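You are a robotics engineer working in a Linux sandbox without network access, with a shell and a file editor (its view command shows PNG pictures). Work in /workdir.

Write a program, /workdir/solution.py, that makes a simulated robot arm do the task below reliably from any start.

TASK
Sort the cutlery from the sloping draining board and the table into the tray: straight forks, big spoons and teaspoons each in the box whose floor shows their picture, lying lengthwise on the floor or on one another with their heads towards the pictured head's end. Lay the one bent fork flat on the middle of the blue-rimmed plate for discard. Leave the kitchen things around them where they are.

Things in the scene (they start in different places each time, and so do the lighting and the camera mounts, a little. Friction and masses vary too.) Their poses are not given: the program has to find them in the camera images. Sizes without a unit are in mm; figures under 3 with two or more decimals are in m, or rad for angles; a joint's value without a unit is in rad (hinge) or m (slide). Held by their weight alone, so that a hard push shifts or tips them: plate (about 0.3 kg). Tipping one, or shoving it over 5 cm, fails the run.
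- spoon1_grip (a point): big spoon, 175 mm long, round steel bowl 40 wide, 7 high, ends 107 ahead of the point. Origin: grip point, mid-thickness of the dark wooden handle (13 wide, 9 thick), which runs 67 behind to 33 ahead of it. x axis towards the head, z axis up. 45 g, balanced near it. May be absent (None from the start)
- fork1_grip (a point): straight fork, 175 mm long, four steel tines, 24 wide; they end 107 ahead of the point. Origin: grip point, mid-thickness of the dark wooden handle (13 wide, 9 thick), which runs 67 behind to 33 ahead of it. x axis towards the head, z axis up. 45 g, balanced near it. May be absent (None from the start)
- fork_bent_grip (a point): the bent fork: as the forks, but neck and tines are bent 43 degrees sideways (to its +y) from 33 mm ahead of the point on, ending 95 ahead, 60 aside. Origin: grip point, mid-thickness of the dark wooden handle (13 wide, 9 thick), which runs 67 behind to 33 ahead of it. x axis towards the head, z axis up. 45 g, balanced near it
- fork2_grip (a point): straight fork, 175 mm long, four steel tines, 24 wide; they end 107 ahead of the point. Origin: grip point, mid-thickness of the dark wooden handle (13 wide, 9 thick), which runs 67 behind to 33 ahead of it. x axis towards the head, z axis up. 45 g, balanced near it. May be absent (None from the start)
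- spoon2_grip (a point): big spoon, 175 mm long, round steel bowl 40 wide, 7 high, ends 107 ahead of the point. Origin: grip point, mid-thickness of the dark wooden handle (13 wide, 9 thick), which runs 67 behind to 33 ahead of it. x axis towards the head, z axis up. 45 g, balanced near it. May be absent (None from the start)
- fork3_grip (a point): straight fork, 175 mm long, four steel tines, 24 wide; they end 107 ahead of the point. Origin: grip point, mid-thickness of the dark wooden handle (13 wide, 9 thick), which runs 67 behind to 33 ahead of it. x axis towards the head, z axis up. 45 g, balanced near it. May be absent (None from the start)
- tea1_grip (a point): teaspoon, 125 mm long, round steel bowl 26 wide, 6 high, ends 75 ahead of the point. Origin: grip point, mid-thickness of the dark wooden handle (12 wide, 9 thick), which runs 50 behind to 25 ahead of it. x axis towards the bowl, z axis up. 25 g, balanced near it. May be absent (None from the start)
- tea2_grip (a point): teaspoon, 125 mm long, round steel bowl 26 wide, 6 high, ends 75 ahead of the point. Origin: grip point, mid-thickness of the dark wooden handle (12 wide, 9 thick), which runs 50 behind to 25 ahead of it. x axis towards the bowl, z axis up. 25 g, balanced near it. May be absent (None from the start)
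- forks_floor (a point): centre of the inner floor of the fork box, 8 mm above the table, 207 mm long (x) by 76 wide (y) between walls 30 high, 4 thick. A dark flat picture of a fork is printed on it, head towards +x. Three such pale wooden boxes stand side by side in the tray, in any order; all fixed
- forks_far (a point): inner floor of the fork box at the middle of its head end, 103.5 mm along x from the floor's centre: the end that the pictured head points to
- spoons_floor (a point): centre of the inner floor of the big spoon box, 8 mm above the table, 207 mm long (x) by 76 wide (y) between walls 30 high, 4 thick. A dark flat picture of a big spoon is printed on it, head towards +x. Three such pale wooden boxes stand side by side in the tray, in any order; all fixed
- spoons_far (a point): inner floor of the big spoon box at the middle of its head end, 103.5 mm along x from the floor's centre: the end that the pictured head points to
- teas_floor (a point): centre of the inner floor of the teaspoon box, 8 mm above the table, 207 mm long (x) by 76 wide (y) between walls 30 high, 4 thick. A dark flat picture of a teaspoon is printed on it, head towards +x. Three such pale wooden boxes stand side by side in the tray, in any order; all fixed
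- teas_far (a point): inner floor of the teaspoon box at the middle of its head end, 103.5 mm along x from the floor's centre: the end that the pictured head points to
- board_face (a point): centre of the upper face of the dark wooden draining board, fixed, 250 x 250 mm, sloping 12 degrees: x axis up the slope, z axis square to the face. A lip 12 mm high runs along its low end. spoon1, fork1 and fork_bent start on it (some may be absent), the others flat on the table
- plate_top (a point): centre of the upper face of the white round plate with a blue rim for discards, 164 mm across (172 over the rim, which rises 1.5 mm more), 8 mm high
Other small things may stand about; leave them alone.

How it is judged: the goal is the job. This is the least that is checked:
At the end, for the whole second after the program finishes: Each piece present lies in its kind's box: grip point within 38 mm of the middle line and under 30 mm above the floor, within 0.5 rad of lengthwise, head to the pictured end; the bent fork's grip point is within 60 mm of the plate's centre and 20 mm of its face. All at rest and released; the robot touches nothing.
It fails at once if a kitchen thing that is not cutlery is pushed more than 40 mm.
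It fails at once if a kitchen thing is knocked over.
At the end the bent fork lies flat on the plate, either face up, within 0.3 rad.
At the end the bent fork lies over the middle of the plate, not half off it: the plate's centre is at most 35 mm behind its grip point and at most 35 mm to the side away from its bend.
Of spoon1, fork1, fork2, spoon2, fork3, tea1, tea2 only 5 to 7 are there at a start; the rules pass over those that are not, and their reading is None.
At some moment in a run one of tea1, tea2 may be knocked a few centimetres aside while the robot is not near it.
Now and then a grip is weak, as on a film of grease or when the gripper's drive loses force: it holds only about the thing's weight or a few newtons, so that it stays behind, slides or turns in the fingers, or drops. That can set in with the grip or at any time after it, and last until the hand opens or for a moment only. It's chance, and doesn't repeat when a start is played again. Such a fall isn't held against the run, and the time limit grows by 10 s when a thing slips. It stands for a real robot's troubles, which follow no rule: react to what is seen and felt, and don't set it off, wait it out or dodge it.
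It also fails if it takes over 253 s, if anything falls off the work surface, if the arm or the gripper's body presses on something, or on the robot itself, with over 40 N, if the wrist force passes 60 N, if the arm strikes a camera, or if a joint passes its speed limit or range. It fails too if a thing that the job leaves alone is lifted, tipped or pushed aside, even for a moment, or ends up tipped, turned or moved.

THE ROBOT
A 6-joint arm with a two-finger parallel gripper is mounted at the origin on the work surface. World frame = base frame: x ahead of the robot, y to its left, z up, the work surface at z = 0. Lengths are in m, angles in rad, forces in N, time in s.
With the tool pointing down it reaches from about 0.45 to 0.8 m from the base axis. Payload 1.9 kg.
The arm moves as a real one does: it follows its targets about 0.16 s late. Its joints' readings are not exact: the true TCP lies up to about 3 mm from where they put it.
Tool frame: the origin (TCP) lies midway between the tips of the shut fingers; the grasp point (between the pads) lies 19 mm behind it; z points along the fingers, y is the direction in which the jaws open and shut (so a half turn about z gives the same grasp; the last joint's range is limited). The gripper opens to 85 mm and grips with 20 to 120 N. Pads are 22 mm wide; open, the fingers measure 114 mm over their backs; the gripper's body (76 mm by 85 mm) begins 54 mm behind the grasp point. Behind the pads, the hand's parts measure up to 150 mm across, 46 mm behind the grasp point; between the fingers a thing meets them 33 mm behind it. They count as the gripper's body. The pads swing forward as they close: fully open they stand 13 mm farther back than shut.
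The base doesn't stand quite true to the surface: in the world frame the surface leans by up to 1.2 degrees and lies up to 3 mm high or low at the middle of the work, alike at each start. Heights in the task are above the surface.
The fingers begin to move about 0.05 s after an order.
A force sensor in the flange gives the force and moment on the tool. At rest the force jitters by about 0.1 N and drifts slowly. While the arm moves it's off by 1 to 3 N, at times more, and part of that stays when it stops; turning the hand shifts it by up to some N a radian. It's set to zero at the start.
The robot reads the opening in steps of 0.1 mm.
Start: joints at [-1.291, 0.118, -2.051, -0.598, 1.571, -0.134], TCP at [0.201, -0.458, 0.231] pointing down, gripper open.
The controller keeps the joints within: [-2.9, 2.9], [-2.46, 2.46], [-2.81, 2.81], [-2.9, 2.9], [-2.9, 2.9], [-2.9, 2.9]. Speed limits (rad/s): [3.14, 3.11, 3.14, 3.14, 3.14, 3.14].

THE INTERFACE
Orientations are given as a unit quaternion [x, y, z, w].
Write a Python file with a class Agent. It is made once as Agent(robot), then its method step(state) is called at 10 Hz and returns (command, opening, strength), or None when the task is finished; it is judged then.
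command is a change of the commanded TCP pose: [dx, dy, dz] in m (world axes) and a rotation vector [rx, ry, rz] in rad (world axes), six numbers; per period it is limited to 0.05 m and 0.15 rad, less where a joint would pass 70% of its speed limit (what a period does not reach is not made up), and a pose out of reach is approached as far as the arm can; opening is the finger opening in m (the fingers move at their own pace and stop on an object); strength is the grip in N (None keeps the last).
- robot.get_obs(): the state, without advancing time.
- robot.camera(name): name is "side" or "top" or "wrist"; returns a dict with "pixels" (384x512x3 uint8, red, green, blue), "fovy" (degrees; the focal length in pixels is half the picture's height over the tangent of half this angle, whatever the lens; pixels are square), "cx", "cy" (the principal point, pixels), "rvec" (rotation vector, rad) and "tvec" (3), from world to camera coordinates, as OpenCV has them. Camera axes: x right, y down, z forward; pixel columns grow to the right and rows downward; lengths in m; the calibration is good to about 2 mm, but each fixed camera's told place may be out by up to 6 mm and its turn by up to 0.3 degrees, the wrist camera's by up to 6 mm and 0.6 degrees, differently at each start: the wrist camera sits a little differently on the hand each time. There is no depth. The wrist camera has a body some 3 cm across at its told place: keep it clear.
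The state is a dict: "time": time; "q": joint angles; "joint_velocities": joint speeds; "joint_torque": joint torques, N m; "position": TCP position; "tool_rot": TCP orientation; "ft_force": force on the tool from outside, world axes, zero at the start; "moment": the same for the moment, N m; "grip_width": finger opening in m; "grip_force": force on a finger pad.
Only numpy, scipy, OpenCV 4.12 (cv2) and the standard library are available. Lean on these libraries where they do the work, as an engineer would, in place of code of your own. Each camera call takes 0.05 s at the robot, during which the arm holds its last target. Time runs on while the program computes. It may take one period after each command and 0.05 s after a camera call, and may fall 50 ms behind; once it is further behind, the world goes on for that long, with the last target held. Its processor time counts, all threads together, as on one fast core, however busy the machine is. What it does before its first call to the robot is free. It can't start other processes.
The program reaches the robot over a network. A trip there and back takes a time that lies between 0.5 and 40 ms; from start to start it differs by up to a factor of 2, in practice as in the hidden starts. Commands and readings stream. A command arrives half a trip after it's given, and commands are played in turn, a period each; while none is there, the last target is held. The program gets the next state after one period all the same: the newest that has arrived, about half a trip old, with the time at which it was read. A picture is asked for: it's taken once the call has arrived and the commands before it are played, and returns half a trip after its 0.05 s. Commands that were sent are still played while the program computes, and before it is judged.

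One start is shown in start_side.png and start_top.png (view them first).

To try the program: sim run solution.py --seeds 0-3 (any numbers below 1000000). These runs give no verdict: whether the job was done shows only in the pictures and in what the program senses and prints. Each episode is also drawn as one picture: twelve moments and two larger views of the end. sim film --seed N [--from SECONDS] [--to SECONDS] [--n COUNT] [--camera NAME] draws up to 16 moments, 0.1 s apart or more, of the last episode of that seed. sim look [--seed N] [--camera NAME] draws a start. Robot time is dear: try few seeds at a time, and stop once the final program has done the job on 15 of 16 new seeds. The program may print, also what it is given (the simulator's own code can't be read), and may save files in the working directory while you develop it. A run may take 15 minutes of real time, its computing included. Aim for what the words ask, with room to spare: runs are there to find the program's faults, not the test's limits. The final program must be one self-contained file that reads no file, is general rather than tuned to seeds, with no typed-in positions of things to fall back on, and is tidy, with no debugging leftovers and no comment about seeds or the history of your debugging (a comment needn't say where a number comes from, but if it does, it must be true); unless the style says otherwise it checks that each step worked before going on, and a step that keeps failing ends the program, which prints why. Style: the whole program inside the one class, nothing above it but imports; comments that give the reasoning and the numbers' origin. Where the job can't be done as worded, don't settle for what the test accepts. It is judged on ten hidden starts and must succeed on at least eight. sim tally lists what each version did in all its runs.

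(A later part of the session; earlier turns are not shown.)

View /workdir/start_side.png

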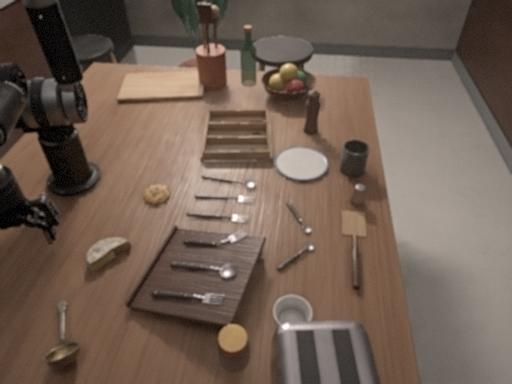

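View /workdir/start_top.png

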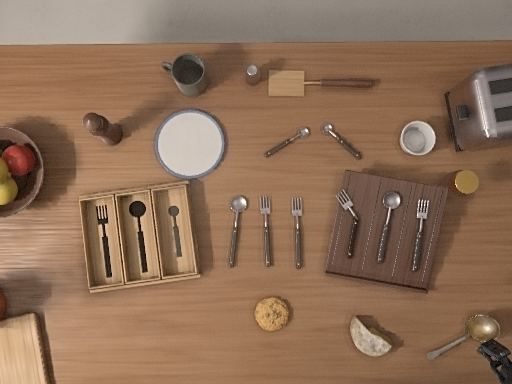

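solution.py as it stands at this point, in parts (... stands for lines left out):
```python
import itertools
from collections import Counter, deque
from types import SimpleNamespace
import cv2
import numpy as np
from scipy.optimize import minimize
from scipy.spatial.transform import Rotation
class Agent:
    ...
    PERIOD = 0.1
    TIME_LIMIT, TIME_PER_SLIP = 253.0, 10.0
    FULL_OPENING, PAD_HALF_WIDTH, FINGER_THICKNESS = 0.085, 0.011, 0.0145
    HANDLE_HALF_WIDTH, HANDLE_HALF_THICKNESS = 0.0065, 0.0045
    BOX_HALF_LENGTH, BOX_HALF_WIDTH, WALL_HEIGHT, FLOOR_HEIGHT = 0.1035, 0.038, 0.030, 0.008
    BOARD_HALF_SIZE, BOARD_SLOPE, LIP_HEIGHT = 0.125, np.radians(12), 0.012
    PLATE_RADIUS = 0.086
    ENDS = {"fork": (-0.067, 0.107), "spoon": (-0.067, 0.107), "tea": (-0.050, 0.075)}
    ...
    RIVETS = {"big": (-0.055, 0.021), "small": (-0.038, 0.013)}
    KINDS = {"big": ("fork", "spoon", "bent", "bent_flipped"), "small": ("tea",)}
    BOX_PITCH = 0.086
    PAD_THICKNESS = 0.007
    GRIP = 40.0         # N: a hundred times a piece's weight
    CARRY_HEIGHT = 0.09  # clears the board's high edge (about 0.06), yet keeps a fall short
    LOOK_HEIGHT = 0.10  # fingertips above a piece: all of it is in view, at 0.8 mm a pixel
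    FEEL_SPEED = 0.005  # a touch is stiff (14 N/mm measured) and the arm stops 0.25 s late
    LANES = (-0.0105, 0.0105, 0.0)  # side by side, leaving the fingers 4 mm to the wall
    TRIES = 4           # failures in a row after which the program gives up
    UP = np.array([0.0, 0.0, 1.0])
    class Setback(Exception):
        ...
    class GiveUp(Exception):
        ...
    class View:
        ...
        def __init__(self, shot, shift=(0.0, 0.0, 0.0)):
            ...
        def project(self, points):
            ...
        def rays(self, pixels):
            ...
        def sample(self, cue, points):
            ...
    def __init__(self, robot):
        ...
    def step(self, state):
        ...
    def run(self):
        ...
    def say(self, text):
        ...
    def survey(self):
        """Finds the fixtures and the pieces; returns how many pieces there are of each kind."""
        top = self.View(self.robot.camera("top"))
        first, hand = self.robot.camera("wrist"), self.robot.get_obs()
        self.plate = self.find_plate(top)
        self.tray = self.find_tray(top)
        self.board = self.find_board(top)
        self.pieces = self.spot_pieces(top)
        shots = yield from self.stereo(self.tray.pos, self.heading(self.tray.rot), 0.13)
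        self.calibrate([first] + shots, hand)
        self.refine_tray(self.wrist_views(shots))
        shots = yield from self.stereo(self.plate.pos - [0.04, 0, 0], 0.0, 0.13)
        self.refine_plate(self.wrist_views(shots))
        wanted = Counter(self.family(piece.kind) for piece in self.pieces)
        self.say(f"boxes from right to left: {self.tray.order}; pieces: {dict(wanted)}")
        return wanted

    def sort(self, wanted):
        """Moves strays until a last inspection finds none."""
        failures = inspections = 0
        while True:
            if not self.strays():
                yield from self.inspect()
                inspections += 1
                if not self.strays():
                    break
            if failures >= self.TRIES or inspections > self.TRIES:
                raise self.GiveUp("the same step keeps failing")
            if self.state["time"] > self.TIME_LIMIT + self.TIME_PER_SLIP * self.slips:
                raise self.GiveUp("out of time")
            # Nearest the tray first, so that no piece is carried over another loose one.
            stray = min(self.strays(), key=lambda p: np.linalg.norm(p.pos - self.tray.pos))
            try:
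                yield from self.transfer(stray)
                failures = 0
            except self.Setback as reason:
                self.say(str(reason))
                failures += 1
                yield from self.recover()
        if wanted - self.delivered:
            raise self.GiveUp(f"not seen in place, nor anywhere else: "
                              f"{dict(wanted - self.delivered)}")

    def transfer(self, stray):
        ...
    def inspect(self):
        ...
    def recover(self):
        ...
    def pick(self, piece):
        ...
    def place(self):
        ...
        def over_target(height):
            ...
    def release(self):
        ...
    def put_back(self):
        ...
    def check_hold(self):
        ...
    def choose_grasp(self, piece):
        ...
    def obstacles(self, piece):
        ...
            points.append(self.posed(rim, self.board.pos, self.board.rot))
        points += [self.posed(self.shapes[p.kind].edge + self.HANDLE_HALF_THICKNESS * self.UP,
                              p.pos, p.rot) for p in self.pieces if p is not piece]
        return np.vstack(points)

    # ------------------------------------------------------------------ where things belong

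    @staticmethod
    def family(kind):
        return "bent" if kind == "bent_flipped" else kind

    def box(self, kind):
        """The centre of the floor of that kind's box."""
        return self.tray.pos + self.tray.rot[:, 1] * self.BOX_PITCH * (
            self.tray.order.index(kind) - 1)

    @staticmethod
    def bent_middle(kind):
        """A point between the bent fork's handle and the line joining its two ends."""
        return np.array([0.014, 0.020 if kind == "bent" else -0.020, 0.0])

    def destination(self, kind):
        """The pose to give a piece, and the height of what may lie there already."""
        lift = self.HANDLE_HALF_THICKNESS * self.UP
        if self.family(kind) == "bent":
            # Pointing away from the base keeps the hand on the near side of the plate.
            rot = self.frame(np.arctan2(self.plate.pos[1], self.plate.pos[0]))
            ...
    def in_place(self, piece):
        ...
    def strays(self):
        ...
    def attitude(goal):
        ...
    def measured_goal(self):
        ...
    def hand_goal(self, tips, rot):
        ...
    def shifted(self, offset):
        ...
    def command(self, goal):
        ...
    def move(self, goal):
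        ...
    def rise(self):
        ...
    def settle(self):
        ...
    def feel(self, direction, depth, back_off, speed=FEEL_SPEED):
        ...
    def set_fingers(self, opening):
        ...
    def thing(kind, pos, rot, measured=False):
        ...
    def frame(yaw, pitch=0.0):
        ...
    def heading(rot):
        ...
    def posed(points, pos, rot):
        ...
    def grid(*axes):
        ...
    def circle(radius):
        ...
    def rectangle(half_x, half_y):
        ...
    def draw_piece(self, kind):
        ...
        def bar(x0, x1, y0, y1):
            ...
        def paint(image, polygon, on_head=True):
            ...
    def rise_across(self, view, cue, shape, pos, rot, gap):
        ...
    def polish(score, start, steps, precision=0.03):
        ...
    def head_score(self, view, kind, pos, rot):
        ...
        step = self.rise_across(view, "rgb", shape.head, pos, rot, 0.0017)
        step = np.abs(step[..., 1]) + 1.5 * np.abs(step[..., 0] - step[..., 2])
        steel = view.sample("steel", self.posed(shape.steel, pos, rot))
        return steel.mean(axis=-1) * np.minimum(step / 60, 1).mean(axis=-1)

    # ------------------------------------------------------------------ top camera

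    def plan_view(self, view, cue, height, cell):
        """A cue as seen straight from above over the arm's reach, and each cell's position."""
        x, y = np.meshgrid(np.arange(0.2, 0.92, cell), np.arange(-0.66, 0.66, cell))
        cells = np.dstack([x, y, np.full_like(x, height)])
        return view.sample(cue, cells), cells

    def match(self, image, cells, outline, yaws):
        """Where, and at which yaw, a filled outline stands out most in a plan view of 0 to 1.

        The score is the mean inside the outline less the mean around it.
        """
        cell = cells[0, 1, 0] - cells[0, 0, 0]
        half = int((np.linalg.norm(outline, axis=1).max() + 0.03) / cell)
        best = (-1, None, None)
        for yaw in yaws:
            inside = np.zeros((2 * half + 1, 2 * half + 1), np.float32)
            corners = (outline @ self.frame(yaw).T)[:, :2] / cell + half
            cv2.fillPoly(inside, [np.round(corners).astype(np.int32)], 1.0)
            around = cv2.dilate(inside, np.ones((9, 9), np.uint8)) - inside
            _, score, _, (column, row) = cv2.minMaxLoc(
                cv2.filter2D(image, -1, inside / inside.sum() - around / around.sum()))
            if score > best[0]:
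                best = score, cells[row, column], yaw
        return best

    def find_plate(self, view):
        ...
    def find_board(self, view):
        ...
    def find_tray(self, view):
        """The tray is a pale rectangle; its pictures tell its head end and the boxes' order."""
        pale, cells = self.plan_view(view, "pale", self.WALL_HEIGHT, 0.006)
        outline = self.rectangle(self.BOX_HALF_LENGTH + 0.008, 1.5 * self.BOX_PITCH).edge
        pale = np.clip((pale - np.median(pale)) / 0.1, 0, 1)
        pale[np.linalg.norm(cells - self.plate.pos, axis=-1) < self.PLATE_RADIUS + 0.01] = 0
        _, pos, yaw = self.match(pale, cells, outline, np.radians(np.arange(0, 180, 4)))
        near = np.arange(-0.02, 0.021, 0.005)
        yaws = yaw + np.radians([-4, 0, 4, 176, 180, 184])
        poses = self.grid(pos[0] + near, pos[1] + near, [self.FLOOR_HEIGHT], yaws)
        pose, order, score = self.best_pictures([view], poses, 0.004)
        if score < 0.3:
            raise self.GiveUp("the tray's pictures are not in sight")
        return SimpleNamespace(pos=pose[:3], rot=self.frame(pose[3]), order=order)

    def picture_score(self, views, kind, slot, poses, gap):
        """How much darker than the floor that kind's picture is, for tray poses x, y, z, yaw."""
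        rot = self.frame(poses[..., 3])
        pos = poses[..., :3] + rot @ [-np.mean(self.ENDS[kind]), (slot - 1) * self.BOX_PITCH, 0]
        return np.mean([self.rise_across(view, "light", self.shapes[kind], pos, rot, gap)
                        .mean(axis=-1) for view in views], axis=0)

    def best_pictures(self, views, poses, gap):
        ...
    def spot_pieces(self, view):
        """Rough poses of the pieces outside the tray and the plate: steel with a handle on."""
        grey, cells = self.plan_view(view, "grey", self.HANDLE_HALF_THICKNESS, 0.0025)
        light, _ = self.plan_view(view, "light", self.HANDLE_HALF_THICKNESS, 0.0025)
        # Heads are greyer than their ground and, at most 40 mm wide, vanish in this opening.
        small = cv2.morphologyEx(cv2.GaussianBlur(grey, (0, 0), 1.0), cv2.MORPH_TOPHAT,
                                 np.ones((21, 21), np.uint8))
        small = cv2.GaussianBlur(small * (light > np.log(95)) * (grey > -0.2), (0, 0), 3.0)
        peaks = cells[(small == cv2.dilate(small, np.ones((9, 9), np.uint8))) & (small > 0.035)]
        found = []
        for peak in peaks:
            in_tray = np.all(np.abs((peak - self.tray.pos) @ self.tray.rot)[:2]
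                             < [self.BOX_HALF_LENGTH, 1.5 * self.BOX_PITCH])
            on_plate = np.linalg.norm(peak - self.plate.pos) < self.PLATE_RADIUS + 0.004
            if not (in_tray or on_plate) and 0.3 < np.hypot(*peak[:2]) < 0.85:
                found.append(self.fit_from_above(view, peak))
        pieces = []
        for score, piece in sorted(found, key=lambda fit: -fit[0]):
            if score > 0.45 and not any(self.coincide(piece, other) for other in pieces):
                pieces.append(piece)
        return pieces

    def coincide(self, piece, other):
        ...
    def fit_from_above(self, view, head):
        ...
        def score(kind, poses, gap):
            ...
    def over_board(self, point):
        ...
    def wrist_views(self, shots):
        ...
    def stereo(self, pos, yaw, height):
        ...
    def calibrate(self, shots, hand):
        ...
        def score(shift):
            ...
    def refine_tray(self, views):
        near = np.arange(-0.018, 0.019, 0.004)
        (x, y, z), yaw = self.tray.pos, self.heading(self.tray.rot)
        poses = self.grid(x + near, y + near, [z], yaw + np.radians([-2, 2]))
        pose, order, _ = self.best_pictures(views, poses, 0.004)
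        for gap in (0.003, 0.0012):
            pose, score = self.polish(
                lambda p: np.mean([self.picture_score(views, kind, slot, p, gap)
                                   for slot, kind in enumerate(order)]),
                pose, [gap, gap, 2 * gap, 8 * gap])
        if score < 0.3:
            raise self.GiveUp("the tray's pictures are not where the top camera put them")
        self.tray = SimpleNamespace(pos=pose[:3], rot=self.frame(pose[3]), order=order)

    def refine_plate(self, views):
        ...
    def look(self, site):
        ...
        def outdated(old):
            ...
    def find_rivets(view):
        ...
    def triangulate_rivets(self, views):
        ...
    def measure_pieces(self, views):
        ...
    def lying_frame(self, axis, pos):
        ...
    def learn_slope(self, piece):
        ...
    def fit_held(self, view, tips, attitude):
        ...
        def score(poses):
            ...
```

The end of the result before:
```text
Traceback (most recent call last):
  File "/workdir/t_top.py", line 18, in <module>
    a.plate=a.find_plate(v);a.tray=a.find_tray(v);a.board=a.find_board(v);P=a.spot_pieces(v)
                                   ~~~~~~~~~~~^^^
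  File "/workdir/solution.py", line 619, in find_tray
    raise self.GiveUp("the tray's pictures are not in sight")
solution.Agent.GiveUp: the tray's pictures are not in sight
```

```bash
cd /workdir; python3 - <<'E'
s=open('solution.py').read()
s=s.replace('''            _, score, _, (column, row) = cv2.minMaxLoc(
                cv2.filter2D(image, -1, inside / inside.sum() - around / around.sum()))
''','''            kernel = inside / inside.sum() - around / around.sum()
            _, score, _, (column, row) = cv2.minMaxLoc(
                cv2.filter2D(image, -1, kernel, borderType=cv2.BORDER_CONSTANT))
''')
open('solution.py','w').write(s)
E
python3 t_top.py
```

```text
0 1.79 [0.94, 0.58, 0.76, 0.59] 7 [ 0.47 -0.31] []
2 1.37 [0.96, 0.74, 0.76, 0.69] 9 [ 0.45 -0.29] [(0.54, 'spoon', [0.45, -0.22]), (0.45, 'tea', [0.21, -0.48])]
3 1.52 [0.95, 0.73, 0.77, 0.48] 8 [ 0.49 -0.32] [(0.73, 'tea', [0.21, -0.48])]
4 1.33 [0.93, 0.71, 0.74, 0.62] 6 [ 0.45 -0.32] []
5 0.96 [0.93, 0.84, 0.87, 0.61] 6 [ 0.46 -0.31] [(0.54, 'bent', [0.43, -0.29]), (0.53, 'spoon', [0.42, -0.38])]
6 1.35 [0.96, 0.49, 0.75, 0.59] 8 [ 0.45 -0.29] [(0.46, 'tea', [0.21, -0.48])]
7 1.81 [0.96, 0.75, 0.79, 0.38] 7 [ 0.47 -0.32] [(0.58, 'tea', [0.18, -0.46])]
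8 1.41 [0.94, 0.61, 0.79, 0.51] 8 [ 0.45 -0.29] [(0.49, 'bent', [0.44, -0.37])]
Traceback (most recent call last):
  File "/workdir/t_top.py", line 18, in <module>
    a.plate=a.find_plate(v);a.tray=a.find_tray(v);a.board=a.find_board(v);P=a.spot_pieces(v)
                                   ~~~~~~~~~~~^^^
  File "/workdir/solution.py", line 620, in find_tray
    raise self.GiveUp("the tray's pictures are not in sight")
solution.Agent.GiveUp: the tray's pictures are not in sight
```

```bash
cd /workdir; cat > v6.py <<'E'
import pickle,cv2,numpy as np
from solution import Agent
d=pickle.load(open('d/p0_0.pkl','rb'));rows=[]
for s in (9,6,11,22):
    shot=dict(d['top']);shot['pixels']=cv2.imread(f'pics/look_{s}.png')[:,:,::-1].copy()
    a=Agent(None);v=a.View(shot);m=a.match;ims=[]
    def mm(*k): r=m(*k); print(r); ims.append(cv2.resize(k[0],(240,440))); return r
    a.match=mm
    a.plate=a.find_plate(v)
    try:a.find_tray(v)
    except Exception as e: print(e)
    a.find_board(v); rows.append(np.hstack(ims[1:]))
cv2.imwrite('pics/t.png',(np.hstack(rows)*255).astype(np.uint8))
E
python3 v6.py
```

View /workdir/pics/t.png

```text
(0.9379178285598755, array([0.692, 0.132, 0.008]), 0.0)
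(0.4562215805053711, array([ 0.782, -0.6  ,  0.03 ]), np.float64(0.06981317007977318))
the tray's pictures are not in sight
(0.6274768114089966, array([ 0.47      , -0.306     ,  0.03598896]), np.float64(0.15707963267948966))
(0.9648790955543518, array([0.689, 0.117, 0.008]), 0.0)
(0.4927694499492645, array([0.476, 0.252, 0.03 ]), np.float64(3.07177948351002))
(0.5864636301994324, array([ 0.452     , -0.288     ,  0.03598896]), np.float64(0.0))
(0.9323407411575317, array([0.689, 0.114, 0.008]), 0.0)
(0.48507946729660034, array([0.464, 0.234, 0.03 ]), np.float64(3.001966313430247))
(0.6752934455871582, array([ 0.482     , -0.318     ,  0.03598896]), np.float64(1.4660765716752369))
(0.9578672647476196, array([0.689, 0.147, 0.008]), 0.0)
(0.6867659687995911, array([0.476, 0.27 , 0.03 ]), np.float64(3.001966313430247))
(0.6244257688522339, array([ 0.452     , -0.282     ,  0.03598896]), np.float64(1.5184364492350666))
```

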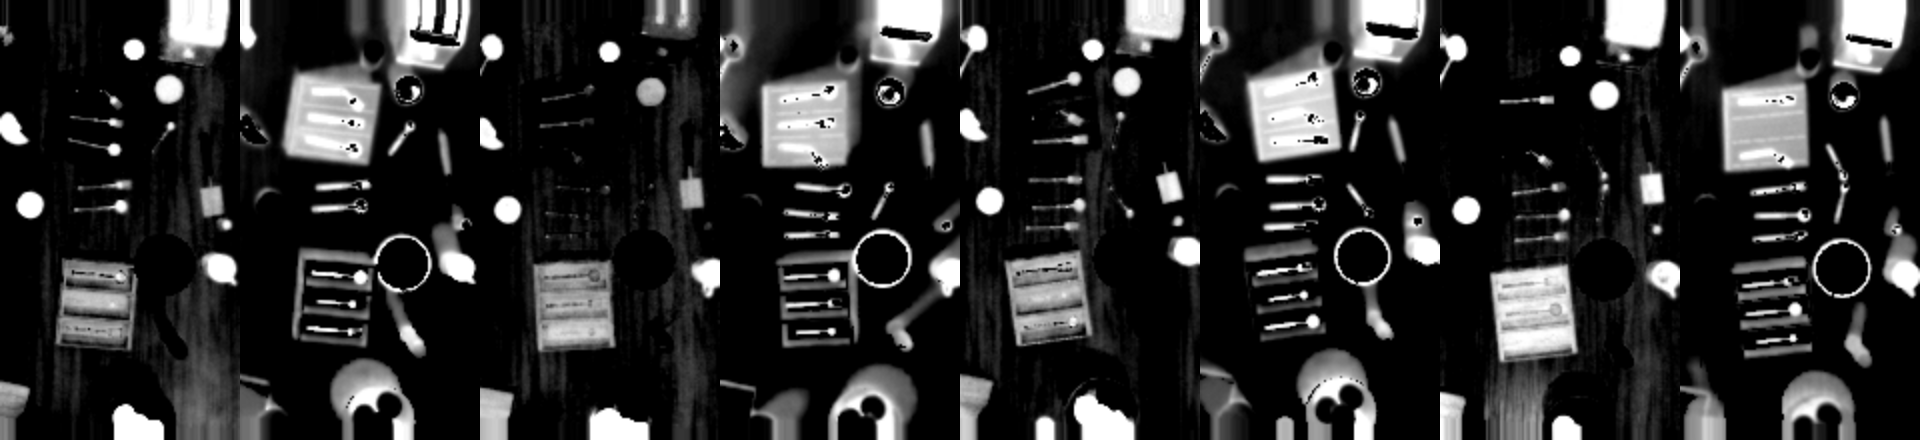

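```bash
cd /workdir; python3 - <<'E'
s=open('solution.py').read()
s=s.replace('''            _, score, _, (column, row) = cv2.minMaxLoc(
                cv2.filter2D(image, -1, kernel, borderType=cv2.BORDER_CONSTANT))
''','''            _, score, _, (column, row) = cv2.minMaxLoc(
                cv2.filter2D(image, -1, kernel, borderType=cv2.BORDER_CONSTANT),
                self.in_reach(cells).astype(np.uint8))
''')
s=s.replace('''    def plan_view(self''','''    @staticmethod
    def in_reach(points):
        """Ahead of the base and within the arm's reach, give or take a piece's head."""
        return (points[..., 0] > 0.3) & (np.hypot(points[..., 0], points[..., 1]) < 0.85)

    def plan_view(self''')
s=s.replace("and 0.3 < np.hypot(*peak[:2]) < 0.85:","and self.in_reach(peak):").replace("score > 0.45 and","score > 0.42 and")
s=s.replace("np.median(pale)) / 0.1, 0, 1)","np.median(pale)) / 0.07, 0, 1)")
s=s.replace('''        wanted = Counter(self.family(piece.kind) for piece in self.pieces)
        self.say(f"boxes from right to left: {self.tray.order}; pieces: {dict(wanted)}")
        return wanted
''','''        self.say(f"{len(self.pieces)} pieces; boxes from right to left: {self.tray.order}")
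        return len(self.pieces)
''').replace("returns how many pieces there are of each kind","returns how many pieces there are")
s=s.replace('''        if wanted - self.delivered:
            raise self.GiveUp(f"not seen in place, nor anywhere else: "
                              f"{dict(wanted - self.delivered)}")
''','''        if sum(self.delivered.values()) < wanted:
            raise self.GiveUp(f"only {dict(self.delivered)} of {wanted} pieces seen in place")
''')
open('solution.py','w').write(s)
E
python3 t_top.py | cut -c1-150
cat > mkdev.py <<'E'
import sys
s=open('solution.py').read()
s+='''

import pickle, os, time as _t
Base=Agent
class Rec:
    def __init__(s,r,log): s.r=r; s.log=log
    def get_obs(s): return s.r.get_obs()
    def camera(s,n):
        c=s.r.camera(n); s.log.append((n,c,s.r.get_obs(),s.a.tag)); return c
class Agent(Base):
    def __init__(s,robot):
        s.shots=[]; s.trace=[]; r=Rec(robot,s.shots); r.a=s; s.tag=''; s.notes=[]
        Base.__init__(s,r)
    def step(s,st):
        out=Base.step(s,st); s.trace.append((st,s.goal,s.opening))
        if out is None or st['time']>245 and len(s.trace)%20==0:
            if not hasattr(s,'fn'): s.fn='d/run_%d.pkl'%(_t.time()*1000%1e10); print(s.fn)
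            pickle.dump(dict(shots=s.shots,trace=s.trace,shift=s.camera_shift,tray=s.tray,plate=s.plate,board=s.board),open(s.fn,'wb'))
        return out
    def refine_plate(s,v):
        Base.refine_plate(s,v); print('shift',(s.camera_shift*1e3).round(1),'tray',s.tray.pos.round(4),'plate',s.plate.pos.round(4))
    def look(s,site):
        s.tag='look'; seen=yield from Base.look(s,site)
        if VERB: s.say('   see '+' | '.join('%s %s y%.0f p%.0f %.2f%s'%(p.kind,(p.pos*1e3).round().astype(int),np.degrees(s.heading(p.rot)),np.degrees(np.arcsin(p.rot[2,0])),np.mean([s.head_score(v,p.kind,p.pos,p.rot) for v in s.vs]),'*'*bool(s.in_place(p))) for p in seen))
        return seen
    def measure_pieces(s,v): s.vs=v; return Base.measure_pieces(s,v)
    def check_hold(s):
        s.tag='hold '+s.held.kind; yield from Base.check_hold(s)
    def fit_held(s,*a):
        r=Base.fit_held(s,*a)
        if VERB or r[0]<.5 or abs(r[2])>.1: s.say('   held %.2f slide %.1f pitch %.2f w %.1f F %.1f'%(r[0],r[1]*1e3,r[2],s.state['grip_width']*1e3,s.state['grip_force']))
        return r
    def choose_grasp(s,p):
        r=Base.choose_grasp(s,p)
        if VERB or r[0] or r[1]: print('           grasp',(np.array(r)*1e3).round(1))
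        return r
    def feel(s,d,*a):
        g=s.goal[:3].copy(); n=len(s.trace); r=yield from Base.feel(s,d,*a)
        if VERB or not r: s.say('   feel %s after %.1f mm'%(r,(s.state['position']-g)@d*1e3))
        return r
VERB=%d
'''.replace('VERB=%d','VERB='+sys.argv[1])
if len(sys.argv)>2: s+=open(sys.argv[2]).read()
open('dev.py','w').write(s)
E
python3 mkdev.py 1; sim run dev.py --seeds 0
```

```text
0 1.83 [0.94, 0.71, 0.76, 0.59] 7 [ 0.47 -0.31] []
2 1.25 [0.96, 0.84, 0.76, 0.69] 8 [ 0.45 -0.29] [(0.54, 'spoon', [0.45, -0.22])]
3 1.31 [0.95, 0.82, 0.77, 0.48] 7 [ 0.49 -0.32] []
4 1.4 [0.93, 0.79, 0.74, 0.62] 6 [ 0.45 -0.32] []
5 1.01 [0.93, 0.81, 0.87, 0.61] 6 [ 0.46 -0.31] [(0.54, 'bent', [0.43, -0.29]), (0.53, 'spoon', [0.42, -0.38])]
6 1.1 [0.96, 0.69, 0.75, 0.59] 7 [ 0.45 -0.29] []
7 1.49 [0.96, 0.78, 0.79, 0.38] 6 [ 0.47 -0.32] []
8 1.38 [0.94, 0.77, 0.79, 0.51] 8 [ 0.45 -0.29] [(0.49, 'bent', [0.44, -0.37])]
9 0.98 [0.94, 0.6, 0.83, 0.63] 6 [ 0.47 -0.31] []
10 1.29 [0.96, 0.85, 0.65, 0.74] 7 [ 0.47 -0.28] [(0.51, 'bent', [0.43, -0.36])]
11 1.22 [0.93, 0.68, 0.76, 0.68] 8 [ 0.48 -0.32] []
12 1.22 [0.95, 0.86, 0.85, 0.69] 8 [ 0.48 -0.31] [(0.55, 'fork', [0.43, -0.39])]
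13 0.92 [0.95, 0.87, 0.72, 0.51] 6 [ 0.49 -0.32] [(0.54, 'bent', [0.48, -0.39])]
14 1.04 [0.95, 0.85, 0.7, 0.65] 6 [ 0.48 -0.3 ] [(0.52, 'bent', [0.48, -0.38])]
15 1.06 [0.95, 0.88, 0.66, 0.6] 8 [ 0.47 -0.31] []
16 1.06 [0.95, 0.9, 0.84, 0.63] 7 [ 0.45 -0.34] []
17 1.22 [0.9, 0.83, 0.61, 0.39] 7 [ 0.48 -0.34] []
18 0.9 [0.95, 0.9, 0.65, 0.66] 7 [ 0.49 -0.32] []
20 1.26 [0.96, 0.76, 0.58, 0.7] 8 [ 0.46 -0.29] []
21 1.08 [0.94, 0.83, 0.64, 0.64] 6 [ 0.48 -0.3 ] [(0.45, 'bent', [0.46, -0.3])]
22 1.26 [0.96, 0.78, 0.46, 0.62] 7 [ 0.45 -0.28] []
23 1.27 [0.94, 0.8, 0.99, 0.48] 6 [ 0.46 -0.32] []
24 1.25 [0.96, 0.82, 0.73, 0.6] 7 [ 0.49 -0.31] []
25 1.17 [0.96, 0.85, 0.75, 0.63] 7 [ 0.47 -0.33] []
26 0.79 [0.95, 0.66, 0.62, 0.55] 6 [ 0.5  -0.31] [(0.53, 'bent', [0.49, -0.4])]
27 1.13 [0.96, 0.87, 0.68, 0.74] 8 [ 0.46 -0.3 ] [(0.55, 'fork', [0.46, -0.38])]
28 1.19 [0.96, 0.82, 0.72, 0.61] 6 [ 0.48 -0.31] []
29 1.92 [0.95, 0.88, 0.73, 0.64] 7 [ 0.46 -0.32] []
30 1.41 [0.95, 0.82, 0.75, 0.7] 6 [ 0.48 -0.32] []
31 1.07 [0.95, 0.8, 0.8, 0.6] 7 [ 0.47 -0.31] []
32 1.63 [0.96, 0.81, 0.73, 0.52] 7 [ 0.43 -0.28] []
33 1.39 [0.96, 0.81, 0.59, 0.65] 8 [ 0.5  -0.32] []
34 1.58 [0.93, 0.76, 0.71, 0.63] 7 [ 0.49 -0.33] []
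35 1.2 [0.94, 0.87, 0.63, 0.65] 7 [ 0.47 -0.3 ] [(0.53, 'bent', [0.45, -0.29])]
36 1.11 [0.93, 0.82, 0.58, 0.6] 8 [ 0.47 -0.32] []
37 1.17 [0.95, 0.76, 0.52, 0.53] 7 [ 0.47 -0.3 ] []
38 1.52 [0.96, 0.78, 0.88, 0.49] 8 [ 0.48 -0.34] []
39 0.88 [0.96, 0.84, 0.64, 0.67] 6 [ 0.48 -0.33] []
40 1.17 [0.94, 0.86, 0.67, 0.66] 6 [ 0.46 -0.31] []
41 1.08 [0.95, 0.8, 0.69, 0.5] 6 [ 0.48 -0.32] []
42 1.4 [0.95, 0.77, 0.55, 0.63] 8 [ 0.49 -0.32] [(0.47, 'bent', [0.47, -0.4])]
43 1.02 [0.91, 0.71, 0.57, 0.62] 7 [ 0.46 -0.28] []
seed 0: stopped at 14.60 s: the program stopped with an error, or used up its computing time (14.6 s, 1.78 s of it while the program computed)
  peaks (forces smoothed over 0.04 s; joint_speed as a share of its limit): {'wrist_N': 21.83, 'joint_speed': 0.33}
  printed:
    Traceback (most recent call last):
      File "/workdir/dev.py", line 897, in step
        out=Base.step(s,st); s.trace.append((st,s.goal,s.opening))
      File "/workdir/dev.py", line 109, in step
        goal = next(self.plan, None)
      File "/workdir/dev.py", line 122, in run
        yield from self.sort(wanted)
      File "/workdir/dev.py", line 163, in sort
        yield from self.transfer(stray)
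      File "/workdir/dev.py", line 180, in transfer
        yield from self.pick(piece)
      File "/workdir/dev.py", line 218, in pick
        self.pieces.remove(piece)
        ~~~~~~~~~~~~~~~~~~^^^^^^^
    ValueError: The truth value of an array with more than one element is ambiguous. Use a.any() or a.all()
    shift [-1.  -4.   1.2] tray [0.4856 0.2547 0.009 ] plate [0.6946 0.1497 0.0045]
       8.2 s  7 pieces; boxes from right to left: ('fork', 'tea', 'spoon')
      10.4 s     see fork [480  42  -1] y5 p2 0.99 | fork [467 -28  -2] y1 p-0 0.98
               grasp [ 0.  0. 34. 10.]
      14.2 s     feel True after 8.6 mm
seed 0 drawn, picture: /workdir/pics/film_3_0.png
1 run
```

```bash
cd /workdir; python3 - <<'E'
s=open('solution.py').read()
s=s.replace("        self.pieces.remove(piece)\n","        self.pieces = [other for other in self.pieces if other is not piece]\n")
s=s.replace('''        """How much darker than the floor that kind's picture is, for tray poses x, y, z, yaw."""''','''        """The share of that kind's outline that is darker inside, for tray poses x, y, z, yaw.

        Each point's say is capped, as the pictures differ in darkness.
        """''')
s=s.replace('''        return np.mean([self.rise_across(view, "light", self.shapes[kind], pos, rot, gap)
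                        .mean(axis=-1) for view in views], axis=0)
''','''        steps = [self.rise_across(view, "light", self.shapes[kind], pos, rot, gap)
                 for view in views]
        return np.tanh(np.array(steps) / 0.4).mean(axis=(0, -1))
''')
s=s.replace('''        pose, order, _ = self.best_pictures(views, poses, 0.004)
        for gap in (0.003, 0.0012):
            pose, score = self.polish(
                lambda p: np.mean([self.picture_score(views, kind, slot, p, gap)
                                   for slot, kind in enumerate(order)]),
                pose, [gap, gap, 2 * gap, 8 * gap])
''','''        for gap in (0.004, 0.002, 0.001):
            pose, order, _ = self.best_pictures(views, poses, gap)
            pose, score = self.polish(
                lambda p: np.mean([self.picture_score(views, kind, slot, p, gap)
                                   for slot, kind in enumerate(order)]),
                pose, [gap, gap, 2 * gap, 8 * gap], 0.1)
            poses = pose[None]
''')
open('solution.py','w').write(s)
s=open('mkdev.py').read()
s=s.replace("        out=Base.step(s,st); s.trace","        try: out=Base.step(s,st)\n        except Exception:\n            import traceback; print(traceback.format_exc()); out=None\n        s.trace")
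s=s.replace("    def look(s,site):","    def best_pictures(s,*a):\n        r=Base.best_pictures(s,*a)\n        if VERB: print(r)\n        return r\n    def look(s,site):")
open('mkdev.py','w').write(s)
E
python3 t_top.py | cut -c1-40 | awk '{printf "%s ",$5}'; python3 mkdev.py 1; sim run dev.py --seeds 0
```

```text
0.84, 0.85, 0.81, 0.81, 0.9, 0.9, 0.86, 0.85, 0.89, 0.82, 0.85, 0.85, 0.89, 0.84, 0.86, 0.88, 0.82, 0.75, 0.83, 0.82, 0.73, 0.93, 0.89, 0.88, 0.8, 0.84, 0.78, 0.85, 0.82, 0.9, 0.81, 0.79, 0.86, 0.83, 0.81, 0.71, 0.87, 0.83, 0.86, 0.86, 0.74, 0.74, seed 0: stopped at 68.38 s: the force at the wrist passed 60 N (68.38 s, 2.05 s of it while the program computed)
  peaks (forces smoothed over 0.04 s; joint_speed as a share of its limit): {'wrist_N': 60.27, 'joint_speed': 0.63}
  printed:
    (array([0.488     , 0.258     , 0.008     , 6.14355897]), ('tea', 'fork', 'spoon'), np.float32(0.83636016))
    (array([ 0.486     ,  0.256     ,  0.008     , -0.17453293]), ('tea', 'fork', 'spoon'), np.float32(0.8495188))
    (array([ 0.48462545,  0.25496174,  0.00729795, -0.12600829]), ('tea', 'fork', 'spoon'), np.float32(0.84433746))
    (array([ 0.48590116,  0.2543084 ,  0.00801983, -0.14641424]), ('tea', 'fork', 'spoon'), np.float32(0.88784295))
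    shift [-1.  -4.   1.2] tray [0.4859 0.2545 0.0083] plate [0.6946 0.1496 0.0046]
       8.4 s  7 pieces; boxes from right to left: ('tea', 'fork', 'spoon')
      10.7 s     see fork [480  42  -1] y5 p1 0.99 | fork [467 -28  -2] y1 p-0 0.98
               grasp [ 0.  0. 34. 10.]
      14.5 s     feel True after 8.7 mm
      16.5 s     held 0.97 slide -0.7 pitch -0.07 w 11.4 F 43.1
      18.1 s     held 0.95 slide -0.7 pitch -0.08 w 11.4 F 43.1
      21.6 s     feel True after 8.8 mm
      24.3 s     see fork [464 248   9] y-8 p0 0.98*
      24.3 s  fork put away
      26.8 s     see fork [467 -29  -2] y1 p-0 0.99
               grasp [ 0.  0. 34. 10.]
      30.4 s     feel True after 8.4 mm
      32.4 s     held 0.96 slide -0.5 pitch -0.06 w 11.4 F 43.0
      34.4 s     held 0.90 slide 1.5 pitch -0.30 w 11.4 F 43.0
      36.5 s     feel True after 2.1 mm
      39.3 s     see fork [464 248   9] y-8 p1 0.99* | fork [471 273   9] y-8 p-0 0.85*
      39.3 s  fork put away
      42.0 s     see tea [690 -69   0] y48 p1 0.97
               grasp [ 0.  0. 34. 10.]
      45.7 s     feel True after 10.1 mm
      46.5 s  the tea slipped out of the fingers
      48.6 s     see tea [691 -70   0] y48 p0 0.96
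               grasp [ 0.  0. 34. 10.]
      52.2 s     feel True after 9.8 mm
      54.1 s     held 0.99 slide 0.4 pitch -0.18 w 10.6 F 40.8
      56.2 s     held 1.00 slide 0.1 pitch 0.09 w 10.6 F 40.8
      59.6 s     feel True after 10.3 mm
      62.2 s     see tea [459 161   9] y-8 p1 0.98* | fork [464 248  11] y-8 p1 0.94* | fork [472 273  11] y-8 p0 0.86*
      62.2 s  tea put away
      64.8 s     see spoon [ 417 -301   23] y-9 p12 0.94 | fork [ 432 -223   24] y-16 p13 0.98 | bent [ 401 -382   21] y-16 p12 0.67
               grasp [ 0.  0. 34. 10.]
      68.2 s     feel True after 8.3 mm
seed 0 drawn, picture: /workdir/pics/film_4_0.png
1 run
```

View /workdir/pics/film_4_0.png

```bash
cd /workdir; ls d; sim film --seed 0 --from 66.5 --to 68.4 --n 6
```

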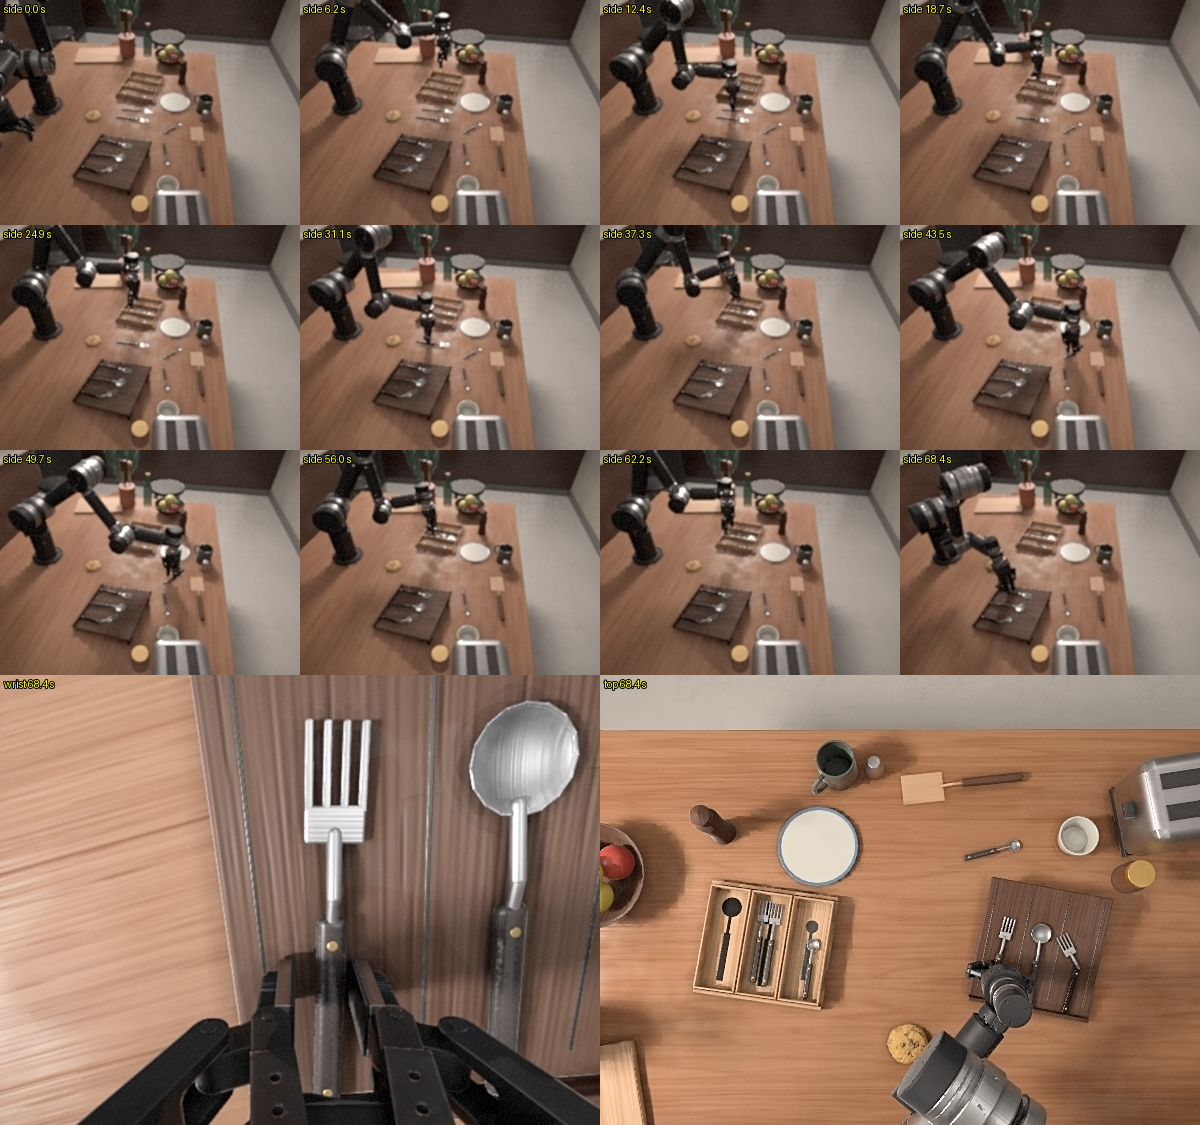

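```text
p0_0.pkl
p1_1.pkl
picture: /workdir/pics/part_0_0.png
```

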